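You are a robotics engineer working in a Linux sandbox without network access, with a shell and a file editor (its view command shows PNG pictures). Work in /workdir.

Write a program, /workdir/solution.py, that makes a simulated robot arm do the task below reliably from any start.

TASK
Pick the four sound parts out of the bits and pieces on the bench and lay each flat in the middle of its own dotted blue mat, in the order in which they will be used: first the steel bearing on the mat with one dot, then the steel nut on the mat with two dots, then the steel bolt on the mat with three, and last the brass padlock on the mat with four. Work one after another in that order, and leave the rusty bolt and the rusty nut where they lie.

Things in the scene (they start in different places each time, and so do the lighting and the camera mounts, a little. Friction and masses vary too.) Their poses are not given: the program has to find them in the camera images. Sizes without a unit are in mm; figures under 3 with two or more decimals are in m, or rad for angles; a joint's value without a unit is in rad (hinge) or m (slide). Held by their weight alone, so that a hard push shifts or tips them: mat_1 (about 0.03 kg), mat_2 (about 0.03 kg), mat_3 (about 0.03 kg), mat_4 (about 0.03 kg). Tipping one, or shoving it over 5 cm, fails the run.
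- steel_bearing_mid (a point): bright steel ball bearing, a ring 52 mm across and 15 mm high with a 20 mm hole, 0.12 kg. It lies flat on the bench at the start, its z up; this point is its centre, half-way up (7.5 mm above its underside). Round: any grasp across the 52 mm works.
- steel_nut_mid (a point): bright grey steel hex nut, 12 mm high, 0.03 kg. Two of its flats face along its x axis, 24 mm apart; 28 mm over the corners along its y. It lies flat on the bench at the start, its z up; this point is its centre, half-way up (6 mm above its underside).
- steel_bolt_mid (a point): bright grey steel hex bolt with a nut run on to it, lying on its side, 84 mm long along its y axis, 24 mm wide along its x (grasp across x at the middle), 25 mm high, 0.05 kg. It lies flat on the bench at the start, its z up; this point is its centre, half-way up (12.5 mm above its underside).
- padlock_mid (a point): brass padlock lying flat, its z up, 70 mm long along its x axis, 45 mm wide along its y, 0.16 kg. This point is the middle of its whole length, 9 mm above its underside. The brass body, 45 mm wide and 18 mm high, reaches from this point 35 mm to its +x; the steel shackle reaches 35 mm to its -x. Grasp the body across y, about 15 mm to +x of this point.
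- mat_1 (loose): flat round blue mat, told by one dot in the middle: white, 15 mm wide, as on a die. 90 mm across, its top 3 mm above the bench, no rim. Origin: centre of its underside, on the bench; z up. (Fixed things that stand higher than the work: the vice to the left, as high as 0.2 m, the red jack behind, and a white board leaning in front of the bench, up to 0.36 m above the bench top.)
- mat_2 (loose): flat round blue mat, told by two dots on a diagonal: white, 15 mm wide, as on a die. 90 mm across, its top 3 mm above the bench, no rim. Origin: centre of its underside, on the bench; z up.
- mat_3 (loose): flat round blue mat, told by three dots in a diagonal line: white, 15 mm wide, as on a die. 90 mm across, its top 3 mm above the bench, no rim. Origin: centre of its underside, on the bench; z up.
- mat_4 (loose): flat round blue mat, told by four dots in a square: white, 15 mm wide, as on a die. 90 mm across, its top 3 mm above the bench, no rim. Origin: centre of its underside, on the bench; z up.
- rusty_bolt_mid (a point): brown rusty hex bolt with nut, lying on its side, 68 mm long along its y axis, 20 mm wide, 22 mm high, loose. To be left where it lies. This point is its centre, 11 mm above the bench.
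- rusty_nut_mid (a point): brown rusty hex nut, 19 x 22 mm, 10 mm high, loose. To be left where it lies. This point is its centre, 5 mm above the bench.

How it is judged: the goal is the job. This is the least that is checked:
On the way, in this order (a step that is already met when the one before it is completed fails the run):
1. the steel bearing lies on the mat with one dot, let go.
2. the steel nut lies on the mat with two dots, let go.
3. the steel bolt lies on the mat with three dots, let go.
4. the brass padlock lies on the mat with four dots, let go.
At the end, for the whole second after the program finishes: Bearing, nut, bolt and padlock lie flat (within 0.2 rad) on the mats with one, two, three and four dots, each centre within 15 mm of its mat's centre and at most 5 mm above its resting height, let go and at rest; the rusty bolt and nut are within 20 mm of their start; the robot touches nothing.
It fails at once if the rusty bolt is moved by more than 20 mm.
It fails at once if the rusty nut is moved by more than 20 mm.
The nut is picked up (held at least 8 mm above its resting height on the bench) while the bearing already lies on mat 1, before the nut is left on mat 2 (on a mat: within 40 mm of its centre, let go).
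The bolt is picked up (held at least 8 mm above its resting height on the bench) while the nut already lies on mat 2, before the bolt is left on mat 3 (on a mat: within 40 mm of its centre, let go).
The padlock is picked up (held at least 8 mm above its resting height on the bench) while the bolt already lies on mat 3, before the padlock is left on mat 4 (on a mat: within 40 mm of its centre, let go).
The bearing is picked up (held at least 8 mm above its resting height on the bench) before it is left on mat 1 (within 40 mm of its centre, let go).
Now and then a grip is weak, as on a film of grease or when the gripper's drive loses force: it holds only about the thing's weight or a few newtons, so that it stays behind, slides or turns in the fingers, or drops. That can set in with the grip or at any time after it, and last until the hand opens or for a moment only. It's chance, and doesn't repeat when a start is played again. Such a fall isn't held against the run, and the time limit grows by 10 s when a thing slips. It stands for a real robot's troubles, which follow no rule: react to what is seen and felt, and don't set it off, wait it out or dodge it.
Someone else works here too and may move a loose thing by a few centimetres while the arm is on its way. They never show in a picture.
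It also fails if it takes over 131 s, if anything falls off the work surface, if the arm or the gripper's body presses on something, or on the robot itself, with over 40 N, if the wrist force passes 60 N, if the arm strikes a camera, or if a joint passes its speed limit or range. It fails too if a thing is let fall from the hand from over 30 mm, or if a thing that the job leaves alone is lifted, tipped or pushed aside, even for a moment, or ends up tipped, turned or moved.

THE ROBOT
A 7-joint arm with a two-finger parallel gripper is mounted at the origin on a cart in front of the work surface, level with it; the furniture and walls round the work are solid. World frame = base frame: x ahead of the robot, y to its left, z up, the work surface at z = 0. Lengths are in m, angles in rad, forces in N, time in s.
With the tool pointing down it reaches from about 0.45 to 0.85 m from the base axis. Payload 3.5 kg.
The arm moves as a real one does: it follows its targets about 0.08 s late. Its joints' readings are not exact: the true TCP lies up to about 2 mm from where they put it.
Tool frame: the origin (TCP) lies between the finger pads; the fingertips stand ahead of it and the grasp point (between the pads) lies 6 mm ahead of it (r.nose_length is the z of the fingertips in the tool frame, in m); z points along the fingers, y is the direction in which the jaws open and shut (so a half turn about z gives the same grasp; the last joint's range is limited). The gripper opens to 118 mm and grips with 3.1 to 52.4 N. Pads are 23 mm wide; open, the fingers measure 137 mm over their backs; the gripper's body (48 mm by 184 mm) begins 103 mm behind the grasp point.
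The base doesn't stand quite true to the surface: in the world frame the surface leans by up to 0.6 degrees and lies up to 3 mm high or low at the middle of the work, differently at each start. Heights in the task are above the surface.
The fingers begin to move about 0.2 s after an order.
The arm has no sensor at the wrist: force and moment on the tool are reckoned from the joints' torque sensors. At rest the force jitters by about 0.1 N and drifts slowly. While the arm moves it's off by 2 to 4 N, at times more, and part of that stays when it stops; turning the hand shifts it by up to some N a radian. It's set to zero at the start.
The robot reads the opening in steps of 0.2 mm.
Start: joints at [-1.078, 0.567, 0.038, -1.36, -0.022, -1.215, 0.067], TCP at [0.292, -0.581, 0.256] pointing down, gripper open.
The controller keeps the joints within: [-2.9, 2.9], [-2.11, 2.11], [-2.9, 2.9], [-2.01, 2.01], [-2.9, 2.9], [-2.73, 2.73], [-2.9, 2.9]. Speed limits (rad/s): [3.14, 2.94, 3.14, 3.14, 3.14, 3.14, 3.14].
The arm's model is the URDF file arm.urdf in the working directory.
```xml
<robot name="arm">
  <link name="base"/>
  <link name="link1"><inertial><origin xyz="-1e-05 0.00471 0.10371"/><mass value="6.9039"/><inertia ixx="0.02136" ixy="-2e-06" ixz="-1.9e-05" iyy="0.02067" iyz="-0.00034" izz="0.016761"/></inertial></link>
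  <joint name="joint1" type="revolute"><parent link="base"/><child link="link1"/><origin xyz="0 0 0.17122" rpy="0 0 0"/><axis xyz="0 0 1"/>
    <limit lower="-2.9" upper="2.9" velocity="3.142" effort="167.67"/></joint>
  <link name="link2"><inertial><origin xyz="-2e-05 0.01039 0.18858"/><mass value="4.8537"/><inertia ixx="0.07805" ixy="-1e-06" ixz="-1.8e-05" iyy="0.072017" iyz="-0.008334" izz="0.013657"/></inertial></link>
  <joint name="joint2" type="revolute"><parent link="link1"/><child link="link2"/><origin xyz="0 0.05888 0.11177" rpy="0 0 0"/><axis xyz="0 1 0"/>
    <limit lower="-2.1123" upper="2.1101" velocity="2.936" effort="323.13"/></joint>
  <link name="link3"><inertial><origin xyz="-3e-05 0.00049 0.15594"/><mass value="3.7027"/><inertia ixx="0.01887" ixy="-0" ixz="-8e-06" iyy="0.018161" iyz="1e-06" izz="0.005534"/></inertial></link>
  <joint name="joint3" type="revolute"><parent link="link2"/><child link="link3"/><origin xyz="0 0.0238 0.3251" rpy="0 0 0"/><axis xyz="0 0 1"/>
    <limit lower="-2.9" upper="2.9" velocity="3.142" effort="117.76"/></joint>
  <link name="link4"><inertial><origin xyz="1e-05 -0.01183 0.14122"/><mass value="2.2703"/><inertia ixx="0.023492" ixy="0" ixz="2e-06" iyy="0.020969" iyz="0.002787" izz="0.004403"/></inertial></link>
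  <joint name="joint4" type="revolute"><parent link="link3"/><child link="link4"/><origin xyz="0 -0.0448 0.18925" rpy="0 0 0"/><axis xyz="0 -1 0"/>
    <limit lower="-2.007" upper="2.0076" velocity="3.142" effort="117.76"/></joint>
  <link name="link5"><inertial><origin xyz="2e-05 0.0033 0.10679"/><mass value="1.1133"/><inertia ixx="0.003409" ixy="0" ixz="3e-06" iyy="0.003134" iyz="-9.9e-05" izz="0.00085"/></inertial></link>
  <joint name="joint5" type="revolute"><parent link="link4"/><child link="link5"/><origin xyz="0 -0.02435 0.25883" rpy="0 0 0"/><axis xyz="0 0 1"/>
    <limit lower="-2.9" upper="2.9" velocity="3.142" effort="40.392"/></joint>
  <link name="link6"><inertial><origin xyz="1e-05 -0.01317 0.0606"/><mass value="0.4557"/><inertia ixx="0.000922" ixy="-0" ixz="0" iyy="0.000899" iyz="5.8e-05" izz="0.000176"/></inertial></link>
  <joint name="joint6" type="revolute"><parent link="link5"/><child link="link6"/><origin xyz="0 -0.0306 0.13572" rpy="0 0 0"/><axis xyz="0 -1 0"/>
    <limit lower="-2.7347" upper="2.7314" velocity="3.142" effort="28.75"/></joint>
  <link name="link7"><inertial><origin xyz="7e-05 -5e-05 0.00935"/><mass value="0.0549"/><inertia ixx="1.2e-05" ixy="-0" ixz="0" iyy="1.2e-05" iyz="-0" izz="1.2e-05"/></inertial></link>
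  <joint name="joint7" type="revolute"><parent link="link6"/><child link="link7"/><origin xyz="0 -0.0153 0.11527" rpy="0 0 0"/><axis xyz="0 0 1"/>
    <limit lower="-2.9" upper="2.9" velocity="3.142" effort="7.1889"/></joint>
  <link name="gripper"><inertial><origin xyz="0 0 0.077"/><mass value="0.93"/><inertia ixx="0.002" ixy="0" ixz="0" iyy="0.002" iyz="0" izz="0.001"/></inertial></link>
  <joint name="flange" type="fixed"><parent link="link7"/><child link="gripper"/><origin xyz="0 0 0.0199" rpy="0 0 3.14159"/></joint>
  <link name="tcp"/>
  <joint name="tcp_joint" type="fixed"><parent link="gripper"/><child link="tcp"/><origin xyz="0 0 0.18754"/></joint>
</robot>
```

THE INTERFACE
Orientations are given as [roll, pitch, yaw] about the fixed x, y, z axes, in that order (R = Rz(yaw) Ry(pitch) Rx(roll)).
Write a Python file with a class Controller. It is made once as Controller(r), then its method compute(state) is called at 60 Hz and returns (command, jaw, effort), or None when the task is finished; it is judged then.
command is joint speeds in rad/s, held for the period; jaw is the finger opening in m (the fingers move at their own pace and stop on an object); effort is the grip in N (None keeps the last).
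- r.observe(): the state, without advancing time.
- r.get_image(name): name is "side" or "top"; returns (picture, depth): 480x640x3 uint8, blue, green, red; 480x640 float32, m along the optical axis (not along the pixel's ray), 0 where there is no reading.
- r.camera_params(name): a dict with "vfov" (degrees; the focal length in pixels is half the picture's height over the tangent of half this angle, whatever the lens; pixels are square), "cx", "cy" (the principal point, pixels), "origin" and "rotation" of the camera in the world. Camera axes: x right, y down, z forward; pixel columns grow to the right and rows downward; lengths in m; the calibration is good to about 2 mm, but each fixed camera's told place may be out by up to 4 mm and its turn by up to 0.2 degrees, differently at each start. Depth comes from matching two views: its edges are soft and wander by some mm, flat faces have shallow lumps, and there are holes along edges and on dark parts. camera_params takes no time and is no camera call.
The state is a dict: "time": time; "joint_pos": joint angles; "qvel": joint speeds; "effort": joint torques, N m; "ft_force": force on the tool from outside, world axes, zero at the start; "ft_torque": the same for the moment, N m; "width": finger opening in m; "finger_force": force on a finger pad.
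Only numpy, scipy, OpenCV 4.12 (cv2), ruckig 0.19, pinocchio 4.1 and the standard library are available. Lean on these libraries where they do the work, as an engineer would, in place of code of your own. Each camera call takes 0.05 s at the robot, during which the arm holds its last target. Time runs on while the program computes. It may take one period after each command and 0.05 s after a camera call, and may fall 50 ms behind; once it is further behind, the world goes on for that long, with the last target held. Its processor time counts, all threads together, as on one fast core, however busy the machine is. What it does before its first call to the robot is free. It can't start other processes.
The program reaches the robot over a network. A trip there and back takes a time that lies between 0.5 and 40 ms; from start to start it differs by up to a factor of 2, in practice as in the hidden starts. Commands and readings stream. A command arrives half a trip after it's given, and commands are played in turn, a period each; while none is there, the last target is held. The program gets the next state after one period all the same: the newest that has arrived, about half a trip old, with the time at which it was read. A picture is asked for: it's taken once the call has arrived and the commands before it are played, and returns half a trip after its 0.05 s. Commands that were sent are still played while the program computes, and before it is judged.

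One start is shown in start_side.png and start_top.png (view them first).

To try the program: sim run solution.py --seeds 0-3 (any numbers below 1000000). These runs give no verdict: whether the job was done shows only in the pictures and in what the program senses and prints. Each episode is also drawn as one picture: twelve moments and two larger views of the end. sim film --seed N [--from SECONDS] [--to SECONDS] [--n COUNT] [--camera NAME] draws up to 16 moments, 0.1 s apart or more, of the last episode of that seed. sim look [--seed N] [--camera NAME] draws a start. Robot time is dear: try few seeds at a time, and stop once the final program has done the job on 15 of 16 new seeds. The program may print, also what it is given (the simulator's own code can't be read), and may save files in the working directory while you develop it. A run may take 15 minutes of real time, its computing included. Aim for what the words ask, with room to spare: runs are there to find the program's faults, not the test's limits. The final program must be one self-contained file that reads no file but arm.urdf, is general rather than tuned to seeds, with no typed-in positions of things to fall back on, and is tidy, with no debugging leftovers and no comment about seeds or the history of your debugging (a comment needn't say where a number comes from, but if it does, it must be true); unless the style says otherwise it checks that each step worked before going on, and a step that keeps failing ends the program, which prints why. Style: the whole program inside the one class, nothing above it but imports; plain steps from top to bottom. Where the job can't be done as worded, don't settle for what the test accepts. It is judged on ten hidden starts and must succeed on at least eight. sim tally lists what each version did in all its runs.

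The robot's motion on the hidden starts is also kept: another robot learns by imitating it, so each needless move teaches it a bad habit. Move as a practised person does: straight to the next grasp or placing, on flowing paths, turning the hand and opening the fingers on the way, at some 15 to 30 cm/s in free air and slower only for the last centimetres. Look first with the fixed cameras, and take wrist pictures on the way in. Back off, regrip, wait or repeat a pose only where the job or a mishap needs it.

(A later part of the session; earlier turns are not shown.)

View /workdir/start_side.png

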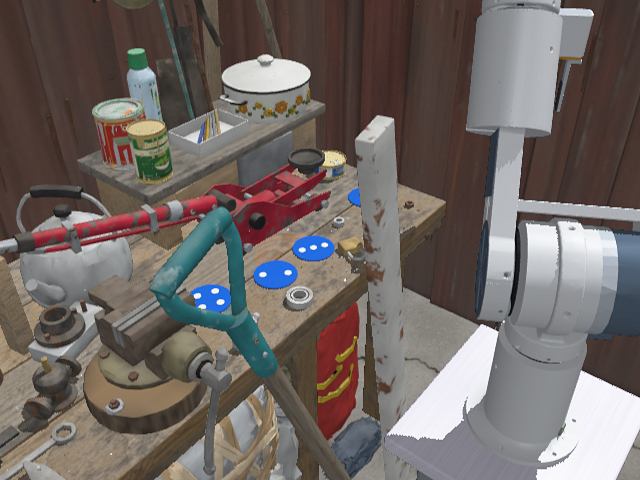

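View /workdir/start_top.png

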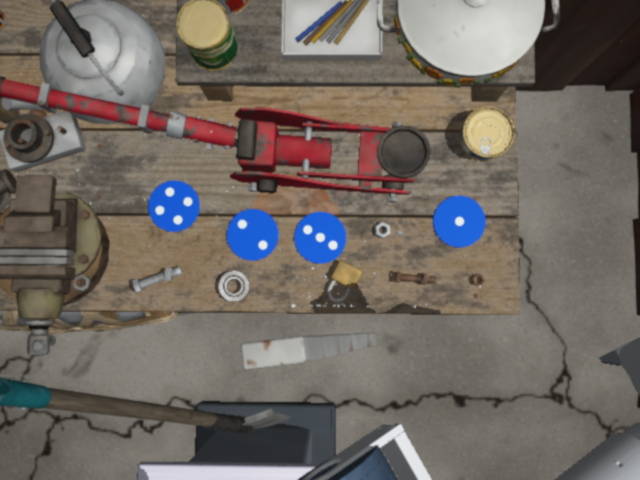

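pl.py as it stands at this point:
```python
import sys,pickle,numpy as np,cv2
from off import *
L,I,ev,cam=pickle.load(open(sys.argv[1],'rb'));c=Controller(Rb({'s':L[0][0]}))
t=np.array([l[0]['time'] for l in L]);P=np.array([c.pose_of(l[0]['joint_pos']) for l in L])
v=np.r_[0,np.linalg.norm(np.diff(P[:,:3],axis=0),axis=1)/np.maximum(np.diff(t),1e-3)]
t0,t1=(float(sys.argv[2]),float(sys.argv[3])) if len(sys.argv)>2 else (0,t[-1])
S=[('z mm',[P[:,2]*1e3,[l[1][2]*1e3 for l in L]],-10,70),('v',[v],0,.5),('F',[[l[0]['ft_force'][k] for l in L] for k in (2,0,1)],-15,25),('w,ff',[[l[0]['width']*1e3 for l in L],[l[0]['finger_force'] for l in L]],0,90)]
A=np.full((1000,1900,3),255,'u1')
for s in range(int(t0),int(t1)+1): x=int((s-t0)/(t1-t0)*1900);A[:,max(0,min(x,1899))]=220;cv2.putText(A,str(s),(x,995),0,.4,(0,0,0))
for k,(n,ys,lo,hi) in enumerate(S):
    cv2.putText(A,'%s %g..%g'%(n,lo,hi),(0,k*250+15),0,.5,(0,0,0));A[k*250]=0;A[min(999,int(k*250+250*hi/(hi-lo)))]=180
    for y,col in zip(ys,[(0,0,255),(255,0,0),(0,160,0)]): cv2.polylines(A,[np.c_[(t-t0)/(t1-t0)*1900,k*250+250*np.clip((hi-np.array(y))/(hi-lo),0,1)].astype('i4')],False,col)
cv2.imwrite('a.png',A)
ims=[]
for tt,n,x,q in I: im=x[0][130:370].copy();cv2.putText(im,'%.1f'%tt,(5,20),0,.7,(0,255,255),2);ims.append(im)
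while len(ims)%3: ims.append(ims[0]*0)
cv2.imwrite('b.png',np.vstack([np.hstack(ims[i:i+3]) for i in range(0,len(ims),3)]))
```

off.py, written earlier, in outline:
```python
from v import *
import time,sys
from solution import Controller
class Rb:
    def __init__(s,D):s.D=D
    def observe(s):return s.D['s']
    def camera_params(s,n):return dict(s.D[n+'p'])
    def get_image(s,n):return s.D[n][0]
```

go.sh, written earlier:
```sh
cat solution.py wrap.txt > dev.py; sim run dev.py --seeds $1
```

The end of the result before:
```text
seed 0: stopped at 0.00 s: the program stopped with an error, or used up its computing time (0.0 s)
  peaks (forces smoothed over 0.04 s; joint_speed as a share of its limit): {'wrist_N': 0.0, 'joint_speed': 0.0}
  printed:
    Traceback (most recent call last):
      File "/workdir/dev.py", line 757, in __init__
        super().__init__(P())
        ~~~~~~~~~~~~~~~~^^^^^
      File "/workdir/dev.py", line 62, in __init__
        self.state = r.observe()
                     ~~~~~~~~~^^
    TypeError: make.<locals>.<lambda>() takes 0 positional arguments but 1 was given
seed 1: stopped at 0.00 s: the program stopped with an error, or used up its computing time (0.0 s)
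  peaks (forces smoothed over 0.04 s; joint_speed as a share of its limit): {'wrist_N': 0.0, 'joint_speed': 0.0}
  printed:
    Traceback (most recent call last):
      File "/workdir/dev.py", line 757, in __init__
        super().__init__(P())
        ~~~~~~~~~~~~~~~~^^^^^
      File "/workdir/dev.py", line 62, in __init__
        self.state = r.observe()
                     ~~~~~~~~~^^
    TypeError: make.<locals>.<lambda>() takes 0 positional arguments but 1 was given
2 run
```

```bash
cd /workdir; sed -i 's/observe=r.observe;camera_params=r.camera_params/observe=staticmethod(r.observe);camera_params=staticmethod(r.camera_params)/' wrap.txt; sh go.sh 0-1
```

```text
seed 0: ran (25.87 s, 0.25 s of it while the program computed)
  peaks (forces smoothed over 0.04 s; joint_speed as a share of its limit): {'wrist_N': 41.68, 'joint_speed': 0.48}
  printed:
      6.2 s  the bearing is laid on mat 1
      8.5 s  the bearing is seen 5.3 mm from its mat's centre
      8.5 s     [dbg] bearing [ 0.546 -0.036  0.   ] -> [ 0.549 -0.031  0.   ] hand [ 0.474 -0.195  0.004]
     11.7 s  the nut is laid on mat 2
     14.7 s  the nut is seen 2.5 mm from its mat's centre
     17.3 s  the bolt is laid on mat 3
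     22.6 s  the bolt is seen 7.2 mm from its mat's centre
     22.6 s     [dbg] bolt [ 0.569 -0.383  4.114] -> [ 0.566 -0.377  4.164] hand [ 0.556 -0.148  0.01 ]
     22.9 s  the padlock is laid on mat 4
     24.4 s  the padlock is seen 1.1 mm from its mat's centre
     24.4 s  all four parts are seen in the middle of their mats
    L/129673535.pk bias [-3.7  3.7] plane [-0.0002  0.0049  0.0027] 3.1 t 10.7 w80 | 5.9 t 2.4 w51 | 8.5 a 0.0 w52 | 11.4 t 3.2 w24 | 14.9 a 0.0 w42 | 17.0 t 3.2 w24 | 19.9 a 0.0 w72 | 22.6 t 3.3 w45 | 24.4 a 0.0 w63
seed 1: ran (32.04 s, 0.26 s of it while the program computed)
  peaks (forces smoothed over 0.04 s; joint_speed as a share of its limit): {'wrist_N': 45.11, 'joint_speed': 0.4}
  printed:
      6.9 s  the bearing is laid on mat 1
      9.9 s  the nut slipped out of the fingers
     11.9 s  the bearing is seen 3.9 mm from its mat's centre
     16.9 s  the nut is laid on mat 2
     19.5 s  the nut's mat has been moved
     19.5 s     [dbg] mat nut [ 0.559 -0.377] -> [ 0.559 -0.369] hand [ 0.457 -0.416  0.002]
     21.2 s  the nut is seen 2.5 mm from its mat's centre
     21.2 s     [dbg] nut [ 0.559 -0.377 -0.056] -> [ 0.561 -0.368 -0.064] hand [ 0.493 -0.222  0.047]
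     22.9 s  the bolt is laid on mat 3
     28.6 s  the bolt is seen 2.7 mm from its mat's centre
     28.9 s  the padlock is laid on mat 4
     30.7 s  the padlock is seen 2.5 mm from its mat's centre
     30.7 s  all four parts are seen in the middle of their mats
    L/36907254.pk bias [0.9 5.7] plane [-0.0062  0.0008 -0.0013] 4.2 t 6.7 w80 | 6.6 t 1.9 w51 | 9.1 a 0.0 w52 | 9.9 c 26.1 w20 | 11.9 a 0.0 w52 | 14.0 a 0.0 w52 | 16.6 a 0.0 w24 | 19.5 a 0.0 w42 | 22.6 t 2.4 w23 | 25.6 a 0.0 w72 | 28.6 t 2.6 w45 | 30.7 a 0.0 w63
seed 0 drawn, picture: /workdir/pics/film_29_0.png
seed 1 drawn, picture: /workdir/pics/film_29_1.png
2 run
```

```bash
cd /workdir; python3 pl.py L/36907254.pk; python3 - <<'E'
from off import *
for f,ts in(('L/129673535.pk',(3.1,5.9,22.6)),('L/36907254.pk',(4.2,))):
  L,I,ev,cam=pickle.load(open(f,'rb'));c=Controller(Rb({'s':L[0][0]}))
  for T in ts:
    print()
    for st,p,j in L:
        if T-.14<st['time']<T+.26: print('%.3f cmd %.1f z %.1f'%(st['time'],p[2]*1e3,c.pose_of(st['joint_pos'])[2]*1e3),st['ft_force'].round(1))
E
```

View /workdir/a.png

View /workdir/b.png

View /workdir/pics/film_29_1.png

```text

2.967 cmd -0.0 z 4.0 [-2.4  0.1  0.6]
2.983 cmd -0.5 z 3.5 [-2.6  0.3  0.4]
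3.000 cmd -1.0 z 3.0 [-2.5  0.2  0.2]
3.017 cmd -1.5 z 2.5 [-2.7  0.1 -0. ]
3.033 cmd -2.0 z 1.9 [-2.2  0.2 -0.1]
3.050 cmd -0.2 z 1.5 [-3.4  1.9 22.6]
3.067 cmd 1.5 z 1.4 [-2.9  3.7 36. ]
3.083 cmd 2.0 z 1.3 [-2.2  6.4 49.2]
3.100 cmd 2.5 z 1.3 [-2.1  7.9 48.3]
3.117 cmd 3.0 z 1.3 [-2.3  9.  44.4]
3.133 cmd 3.5 z 1.3 [-1.9 10.  42.8]
3.150 cmd 4.0 z 1.3 [-2.   9.4 41. ]
3.167 cmd 4.5 z 1.4 [-1.9  9.  34. ]
3.183 cmd 4.5 z 1.4 [-2.6  7.5 24.7]
3.200 cmd 4.5 z 1.5 [-3.7  7.1 16.3]
3.292 cmd 4.5 z 1.9 [-1.7  0.4 -0. ]
3.308 cmd 4.5 z 1.9 [-2.1  0.7 -0.4]
3.325 cmd 4.5 z 1.9 [-2.   0.1 -0.1]
3.342 cmd 4.5 z 1.9 [-2.3  0.5 -0.1]
3.358 cmd 4.5 z 1.9 [-2.1  0.4 -0.2]

5.775 cmd 8.0 z 11.6 [-3.3  0.3 -1.8]
5.792 cmd 7.5 z 10.7 [-3.   0.4 -1.9]
5.808 cmd 7.0 z 10.0 [-3.5  0.8 -2. ]
5.825 cmd 6.6 z 9.4 [-3.5  0.5 -1.8]
5.842 cmd 6.3 z 9.0 [-3.1  0.7 -1.6]
5.858 cmd 6.1 z 8.6 [-3.   0.8 -1.5]
5.875 cmd 7.2 z 8.3 [-4.8  1.3  9.8]
5.892 cmd 8.3 z 8.2 [-6.6  1.1 18. ]
5.908 cmd 8.3 z 8.1 [-7.6  1.3 28.3]
5.925 cmd 8.3 z 8.1 [-7.5  0.6 27.4]
6.017 cmd 8.3 z 8.2 [-7.1  3.  25.5]
6.033 cmd 8.3 z 8.2 [-7.   2.9 25.5]
6.050 cmd 8.3 z 8.2 [-7.1  2.9 25.5]
6.067 cmd 8.3 z 8.2 [-7.1  2.9 25.6]
6.083 cmd 8.3 z 8.2 [-7.1  2.9 25.5]
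6.100 cmd 8.3 z 8.2 [-7.1  3.  25.6]
6.117 cmd 8.3 z 8.2 [-7.1  2.9 25.5]
6.133 cmd 8.3 z 8.2 [-7.1  2.9 25.5]
6.150 cmd 8.3 z 8.1 [-0.9 -0.7  1.6]

22.467 cmd 10.0 z 16.1 [-3.6  0.2 -1.5]
22.483 cmd 9.4 z 14.6 [-4.   0.  -1.6]
22.500 cmd 8.9 z 13.2 [-3.4 -0.1 -1.6]
22.517 cmd 8.4 z 12.1 [-3.4  0.5 -1.5]
22.533 cmd 8.0 z 11.1 [-3.5 -0.1 -1.4]
22.550 cmd 7.5 z 10.4 [-3.5 -0.4 -1.7]
22.567 cmd 7.1 z 9.8 [-3.3 -0.7 -1.3]
22.583 cmd 8.4 z 9.6 [-6.8  1.8 27.2]
22.600 cmd 9.6 z 9.5 [-8.3  6.4 44.3]
22.617 cmd 9.6 z 9.6 [-7.7  6.1 36.1]
22.633 cmd 9.6 z 9.6 [-8.1  7.1 38.2]
22.725 cmd 9.6 z 9.6 [-8.   6.9 33.8]
22.742 cmd 9.6 z 9.6 [-7.9  7.  33.8]
22.758 cmd 9.6 z 9.6 [-8.1  7.  33.8]
22.775 cmd 9.6 z 9.6 [-7.9  7.  33.7]
22.792 cmd 9.6 z 9.6 [-8.   7.  33.8]
22.808 cmd 9.6 z 9.6 [-8.   7.  33.8]
22.825 cmd 9.6 z 9.6 [-8.   7.1 33.7]
22.842 cmd 9.6 z 9.6 [-7.9  7.  33.8]
22.858 cmd 9.6 z 9.4 [-3.1  0.   1.6]

4.067 cmd -1.4 z 2.1 [1.3 3.1 0. ]
4.083 cmd -1.9 z 1.6 [ 1.4  3.3 -0.4]
4.100 cmd -2.4 z 1.1 [ 1.5  3.2 -0.6]
4.117 cmd -0.9 z 0.6 [ 1.9  3.7 10.3]
4.133 cmd 0.6 z 0.4 [ 1.7  5.3 31.4]
4.150 cmd 1.1 z 0.2 [ 2.3  9.6 50.2]
4.167 cmd 1.6 z 0.1 [ 2.7 12.6 55.8]
4.183 cmd 2.1 z 0.1 [ 3.1 14.2 49.1]
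4.200 cmd 2.6 z 0.2 [ 2.9 15.2 47.6]
4.217 cmd 3.1 z 0.2 [ 2.7 14.  41.5]
4.233 cmd 3.6 z 0.3 [ 2.3 12.2 31.4]
4.250 cmd 3.6 z 0.3 [ 1.5  9.8 21.2]
4.267 cmd 3.6 z 0.5 [ 1.6  7.5 12.8]
4.358 cmd 3.6 z 1.0 [ 0.7  3.6 -0.9]
4.375 cmd 3.6 z 1.0 [ 0.7  3.3 -1. ]
4.392 cmd 3.6 z 1.0 [ 0.5  3.  -1. ]
4.408 cmd 3.6 z 1.0 [ 0.8  3.4 -0.9]
4.425 cmd 3.6 z 1.0 [ 0.5  3.  -1.1]
4.442 cmd 3.6 z 1.0 [ 0.8  2.8 -1.1]
4.458 cmd 3.6 z 1.1 [ 0.6  2.9 -1.2]
```

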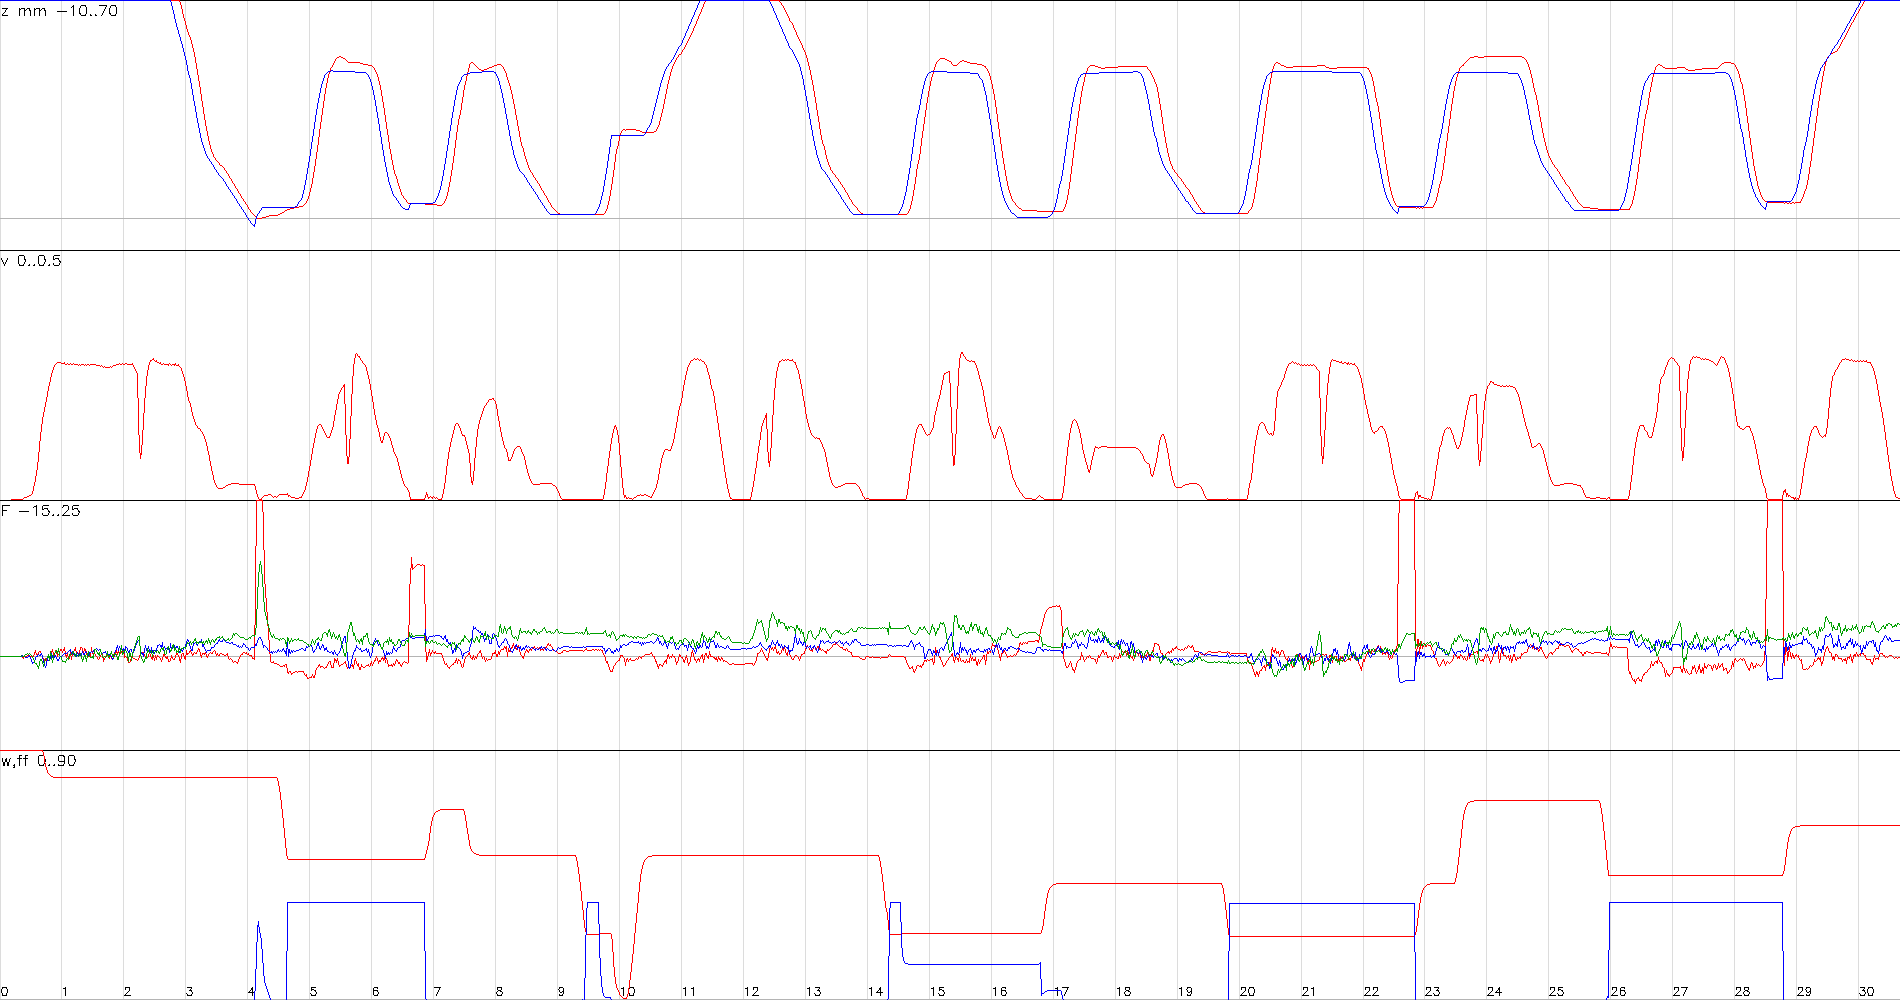

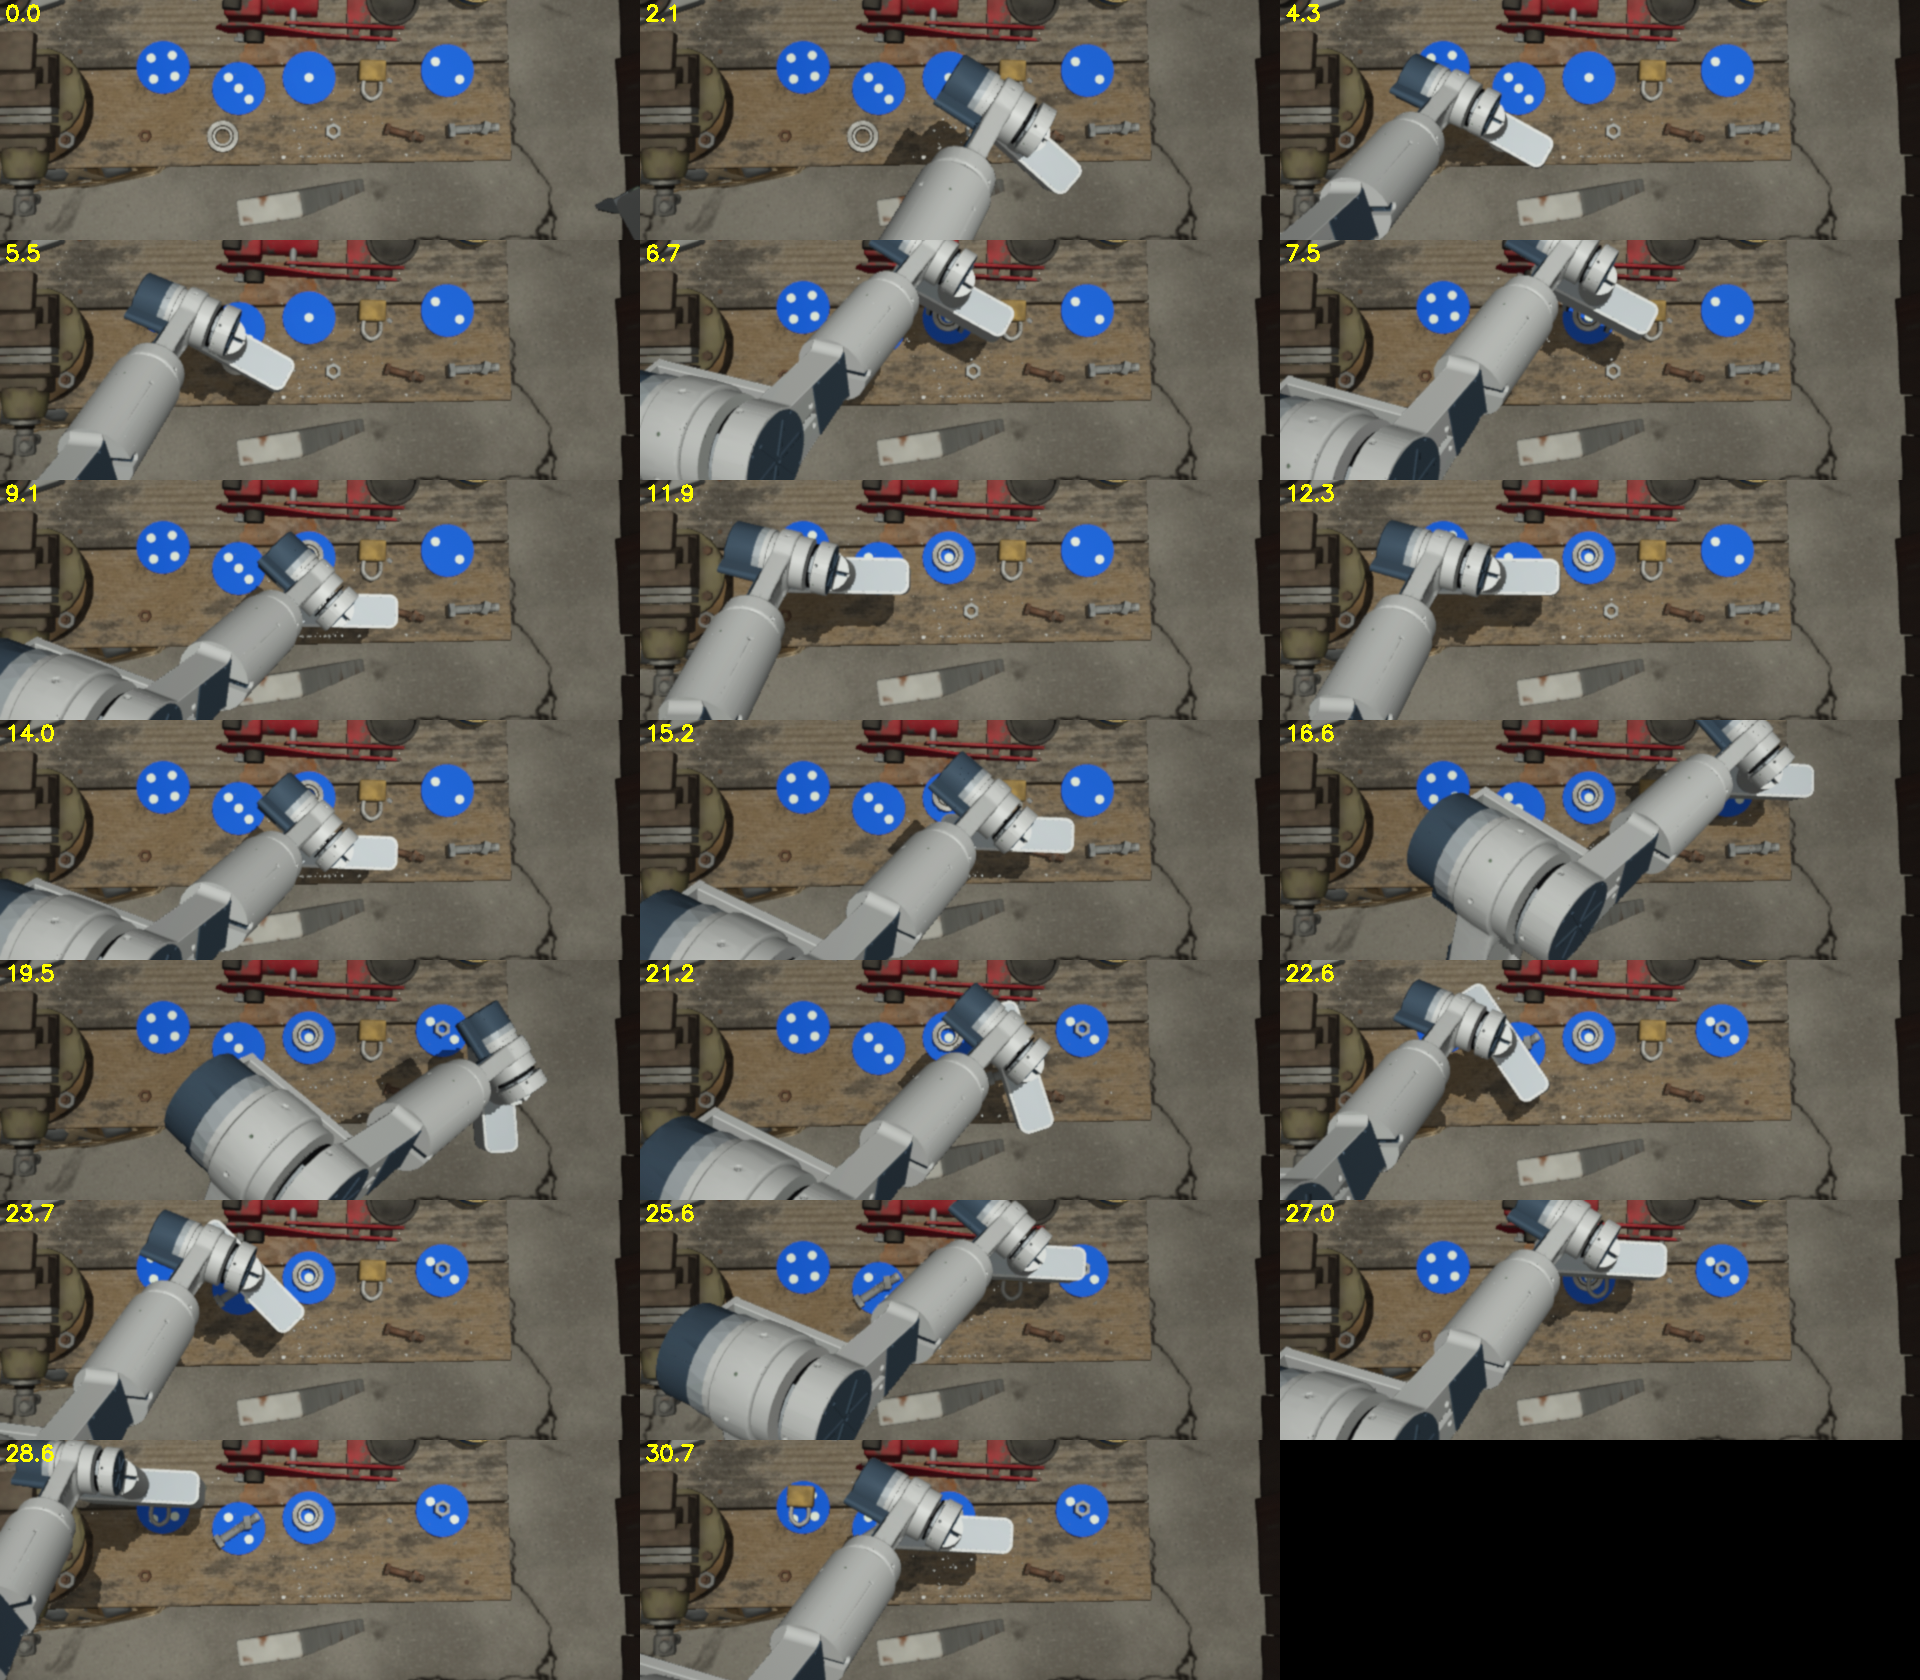

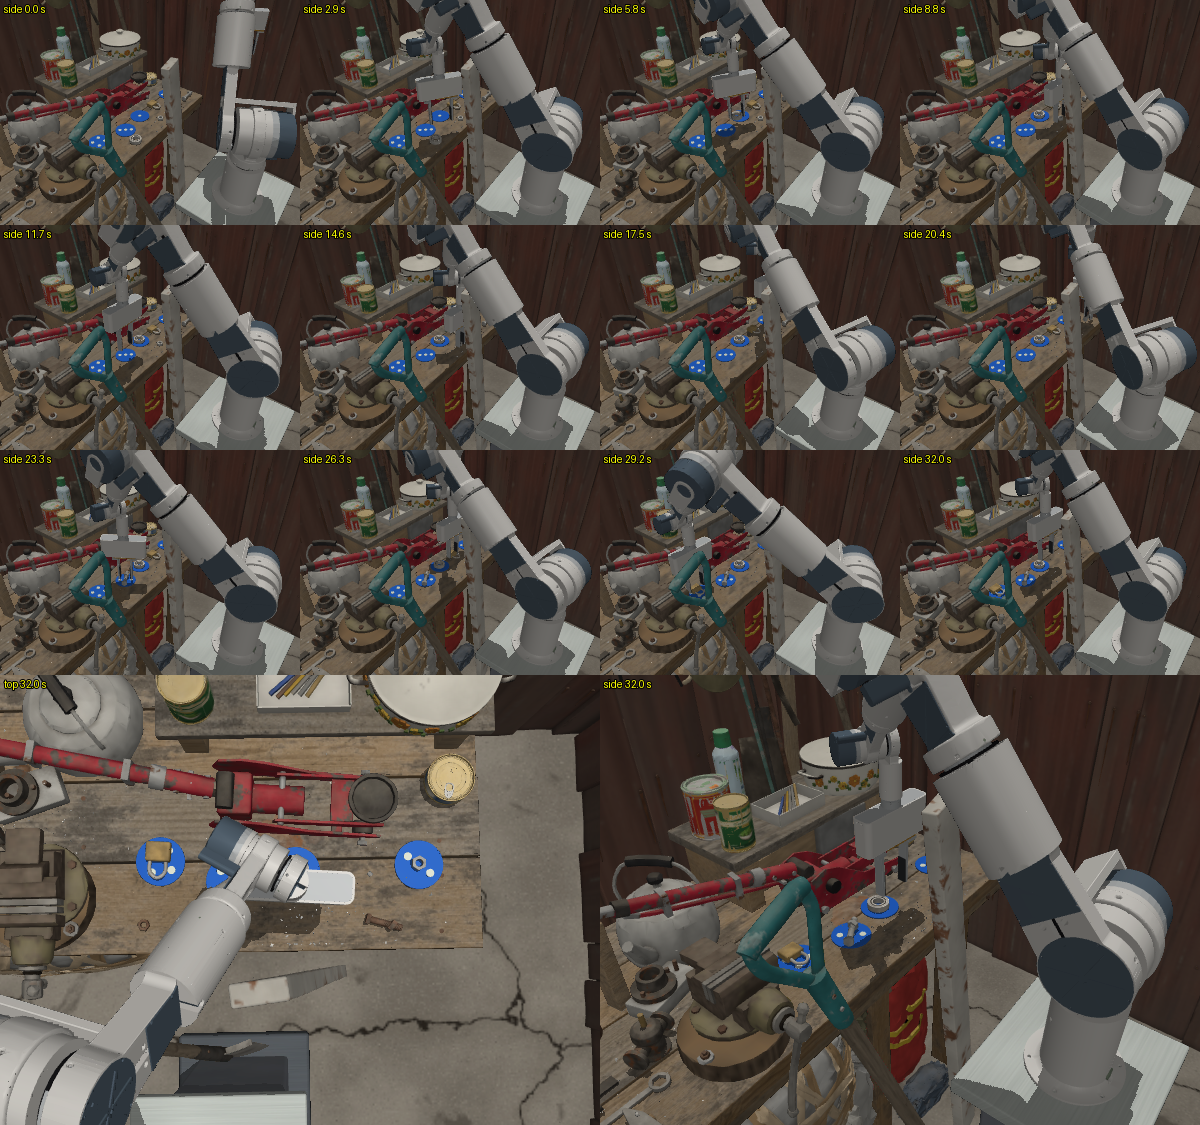

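```bash
cd /workdir; cat > crop.py <<'E'
from off import *
rows=[]
for f in sys.argv[1:]:
    L,I,ev,cam=pickle.load(open(f,'rb'))
    c=Controller(Rb({'s':L[0][0],'top':[I[0][2]],'topp':cam}));c.survey();row=[]
    W=max((l for l in L if abs(l[1][3])>0 and l[0]['finger_force']>10),key=lambda l:abs(l[1][3]))
    for n in('bolt',):
        last=None
        for t,_,x,q in I:
            v=c.read(*x);c.track_mat(v,n)
            if not c.covered(v,c.mats[n],.043):
                p=c.find_part(v,n,c.mats[n],np.full(2,.08))
                if p is not None and np.linalg.norm(p[:2]-c.mats[n])<.02:last=(x,p)
        for x,p in ((I[0][2],c.parts[n]),last or (I[0][2],c.parts[n])):
            im=c.flatten(x[0],p[:2],.06,.0003,.014)
            row.append(cv2.warpAffine(im,cv2.getRotationMatrix2D((200,200),90-np.degrees(p[2]),1),(400,400))[130:270])
    im=np.vstack(row);cv2.putText(im,'%.0f w%.1f'%(np.degrees(W[1][3]),W[0]['width']*1e3),(5,20),0,.6,(0,255,255),2);rows.append(im)
while len(rows)%4: rows.append(rows[0]*0)
cv2.imwrite('c.png',np.vstack([np.hstack(rows[i:i+4]) for i in range(0,len(rows),4)]))
E
python3 crop.py L/129673535.pk L/36907254.pk
```

View /workdir/c.png

```text
Traceback (most recent call last):
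  File "/workdir/crop.py", line 6, in <module>
    W=max((l for l in L if abs(l[1][3])>0 and l[0]['finger_force']>10),key=lambda l:abs(l[1][3]))
ValueError: max() iterable argument is empty
```

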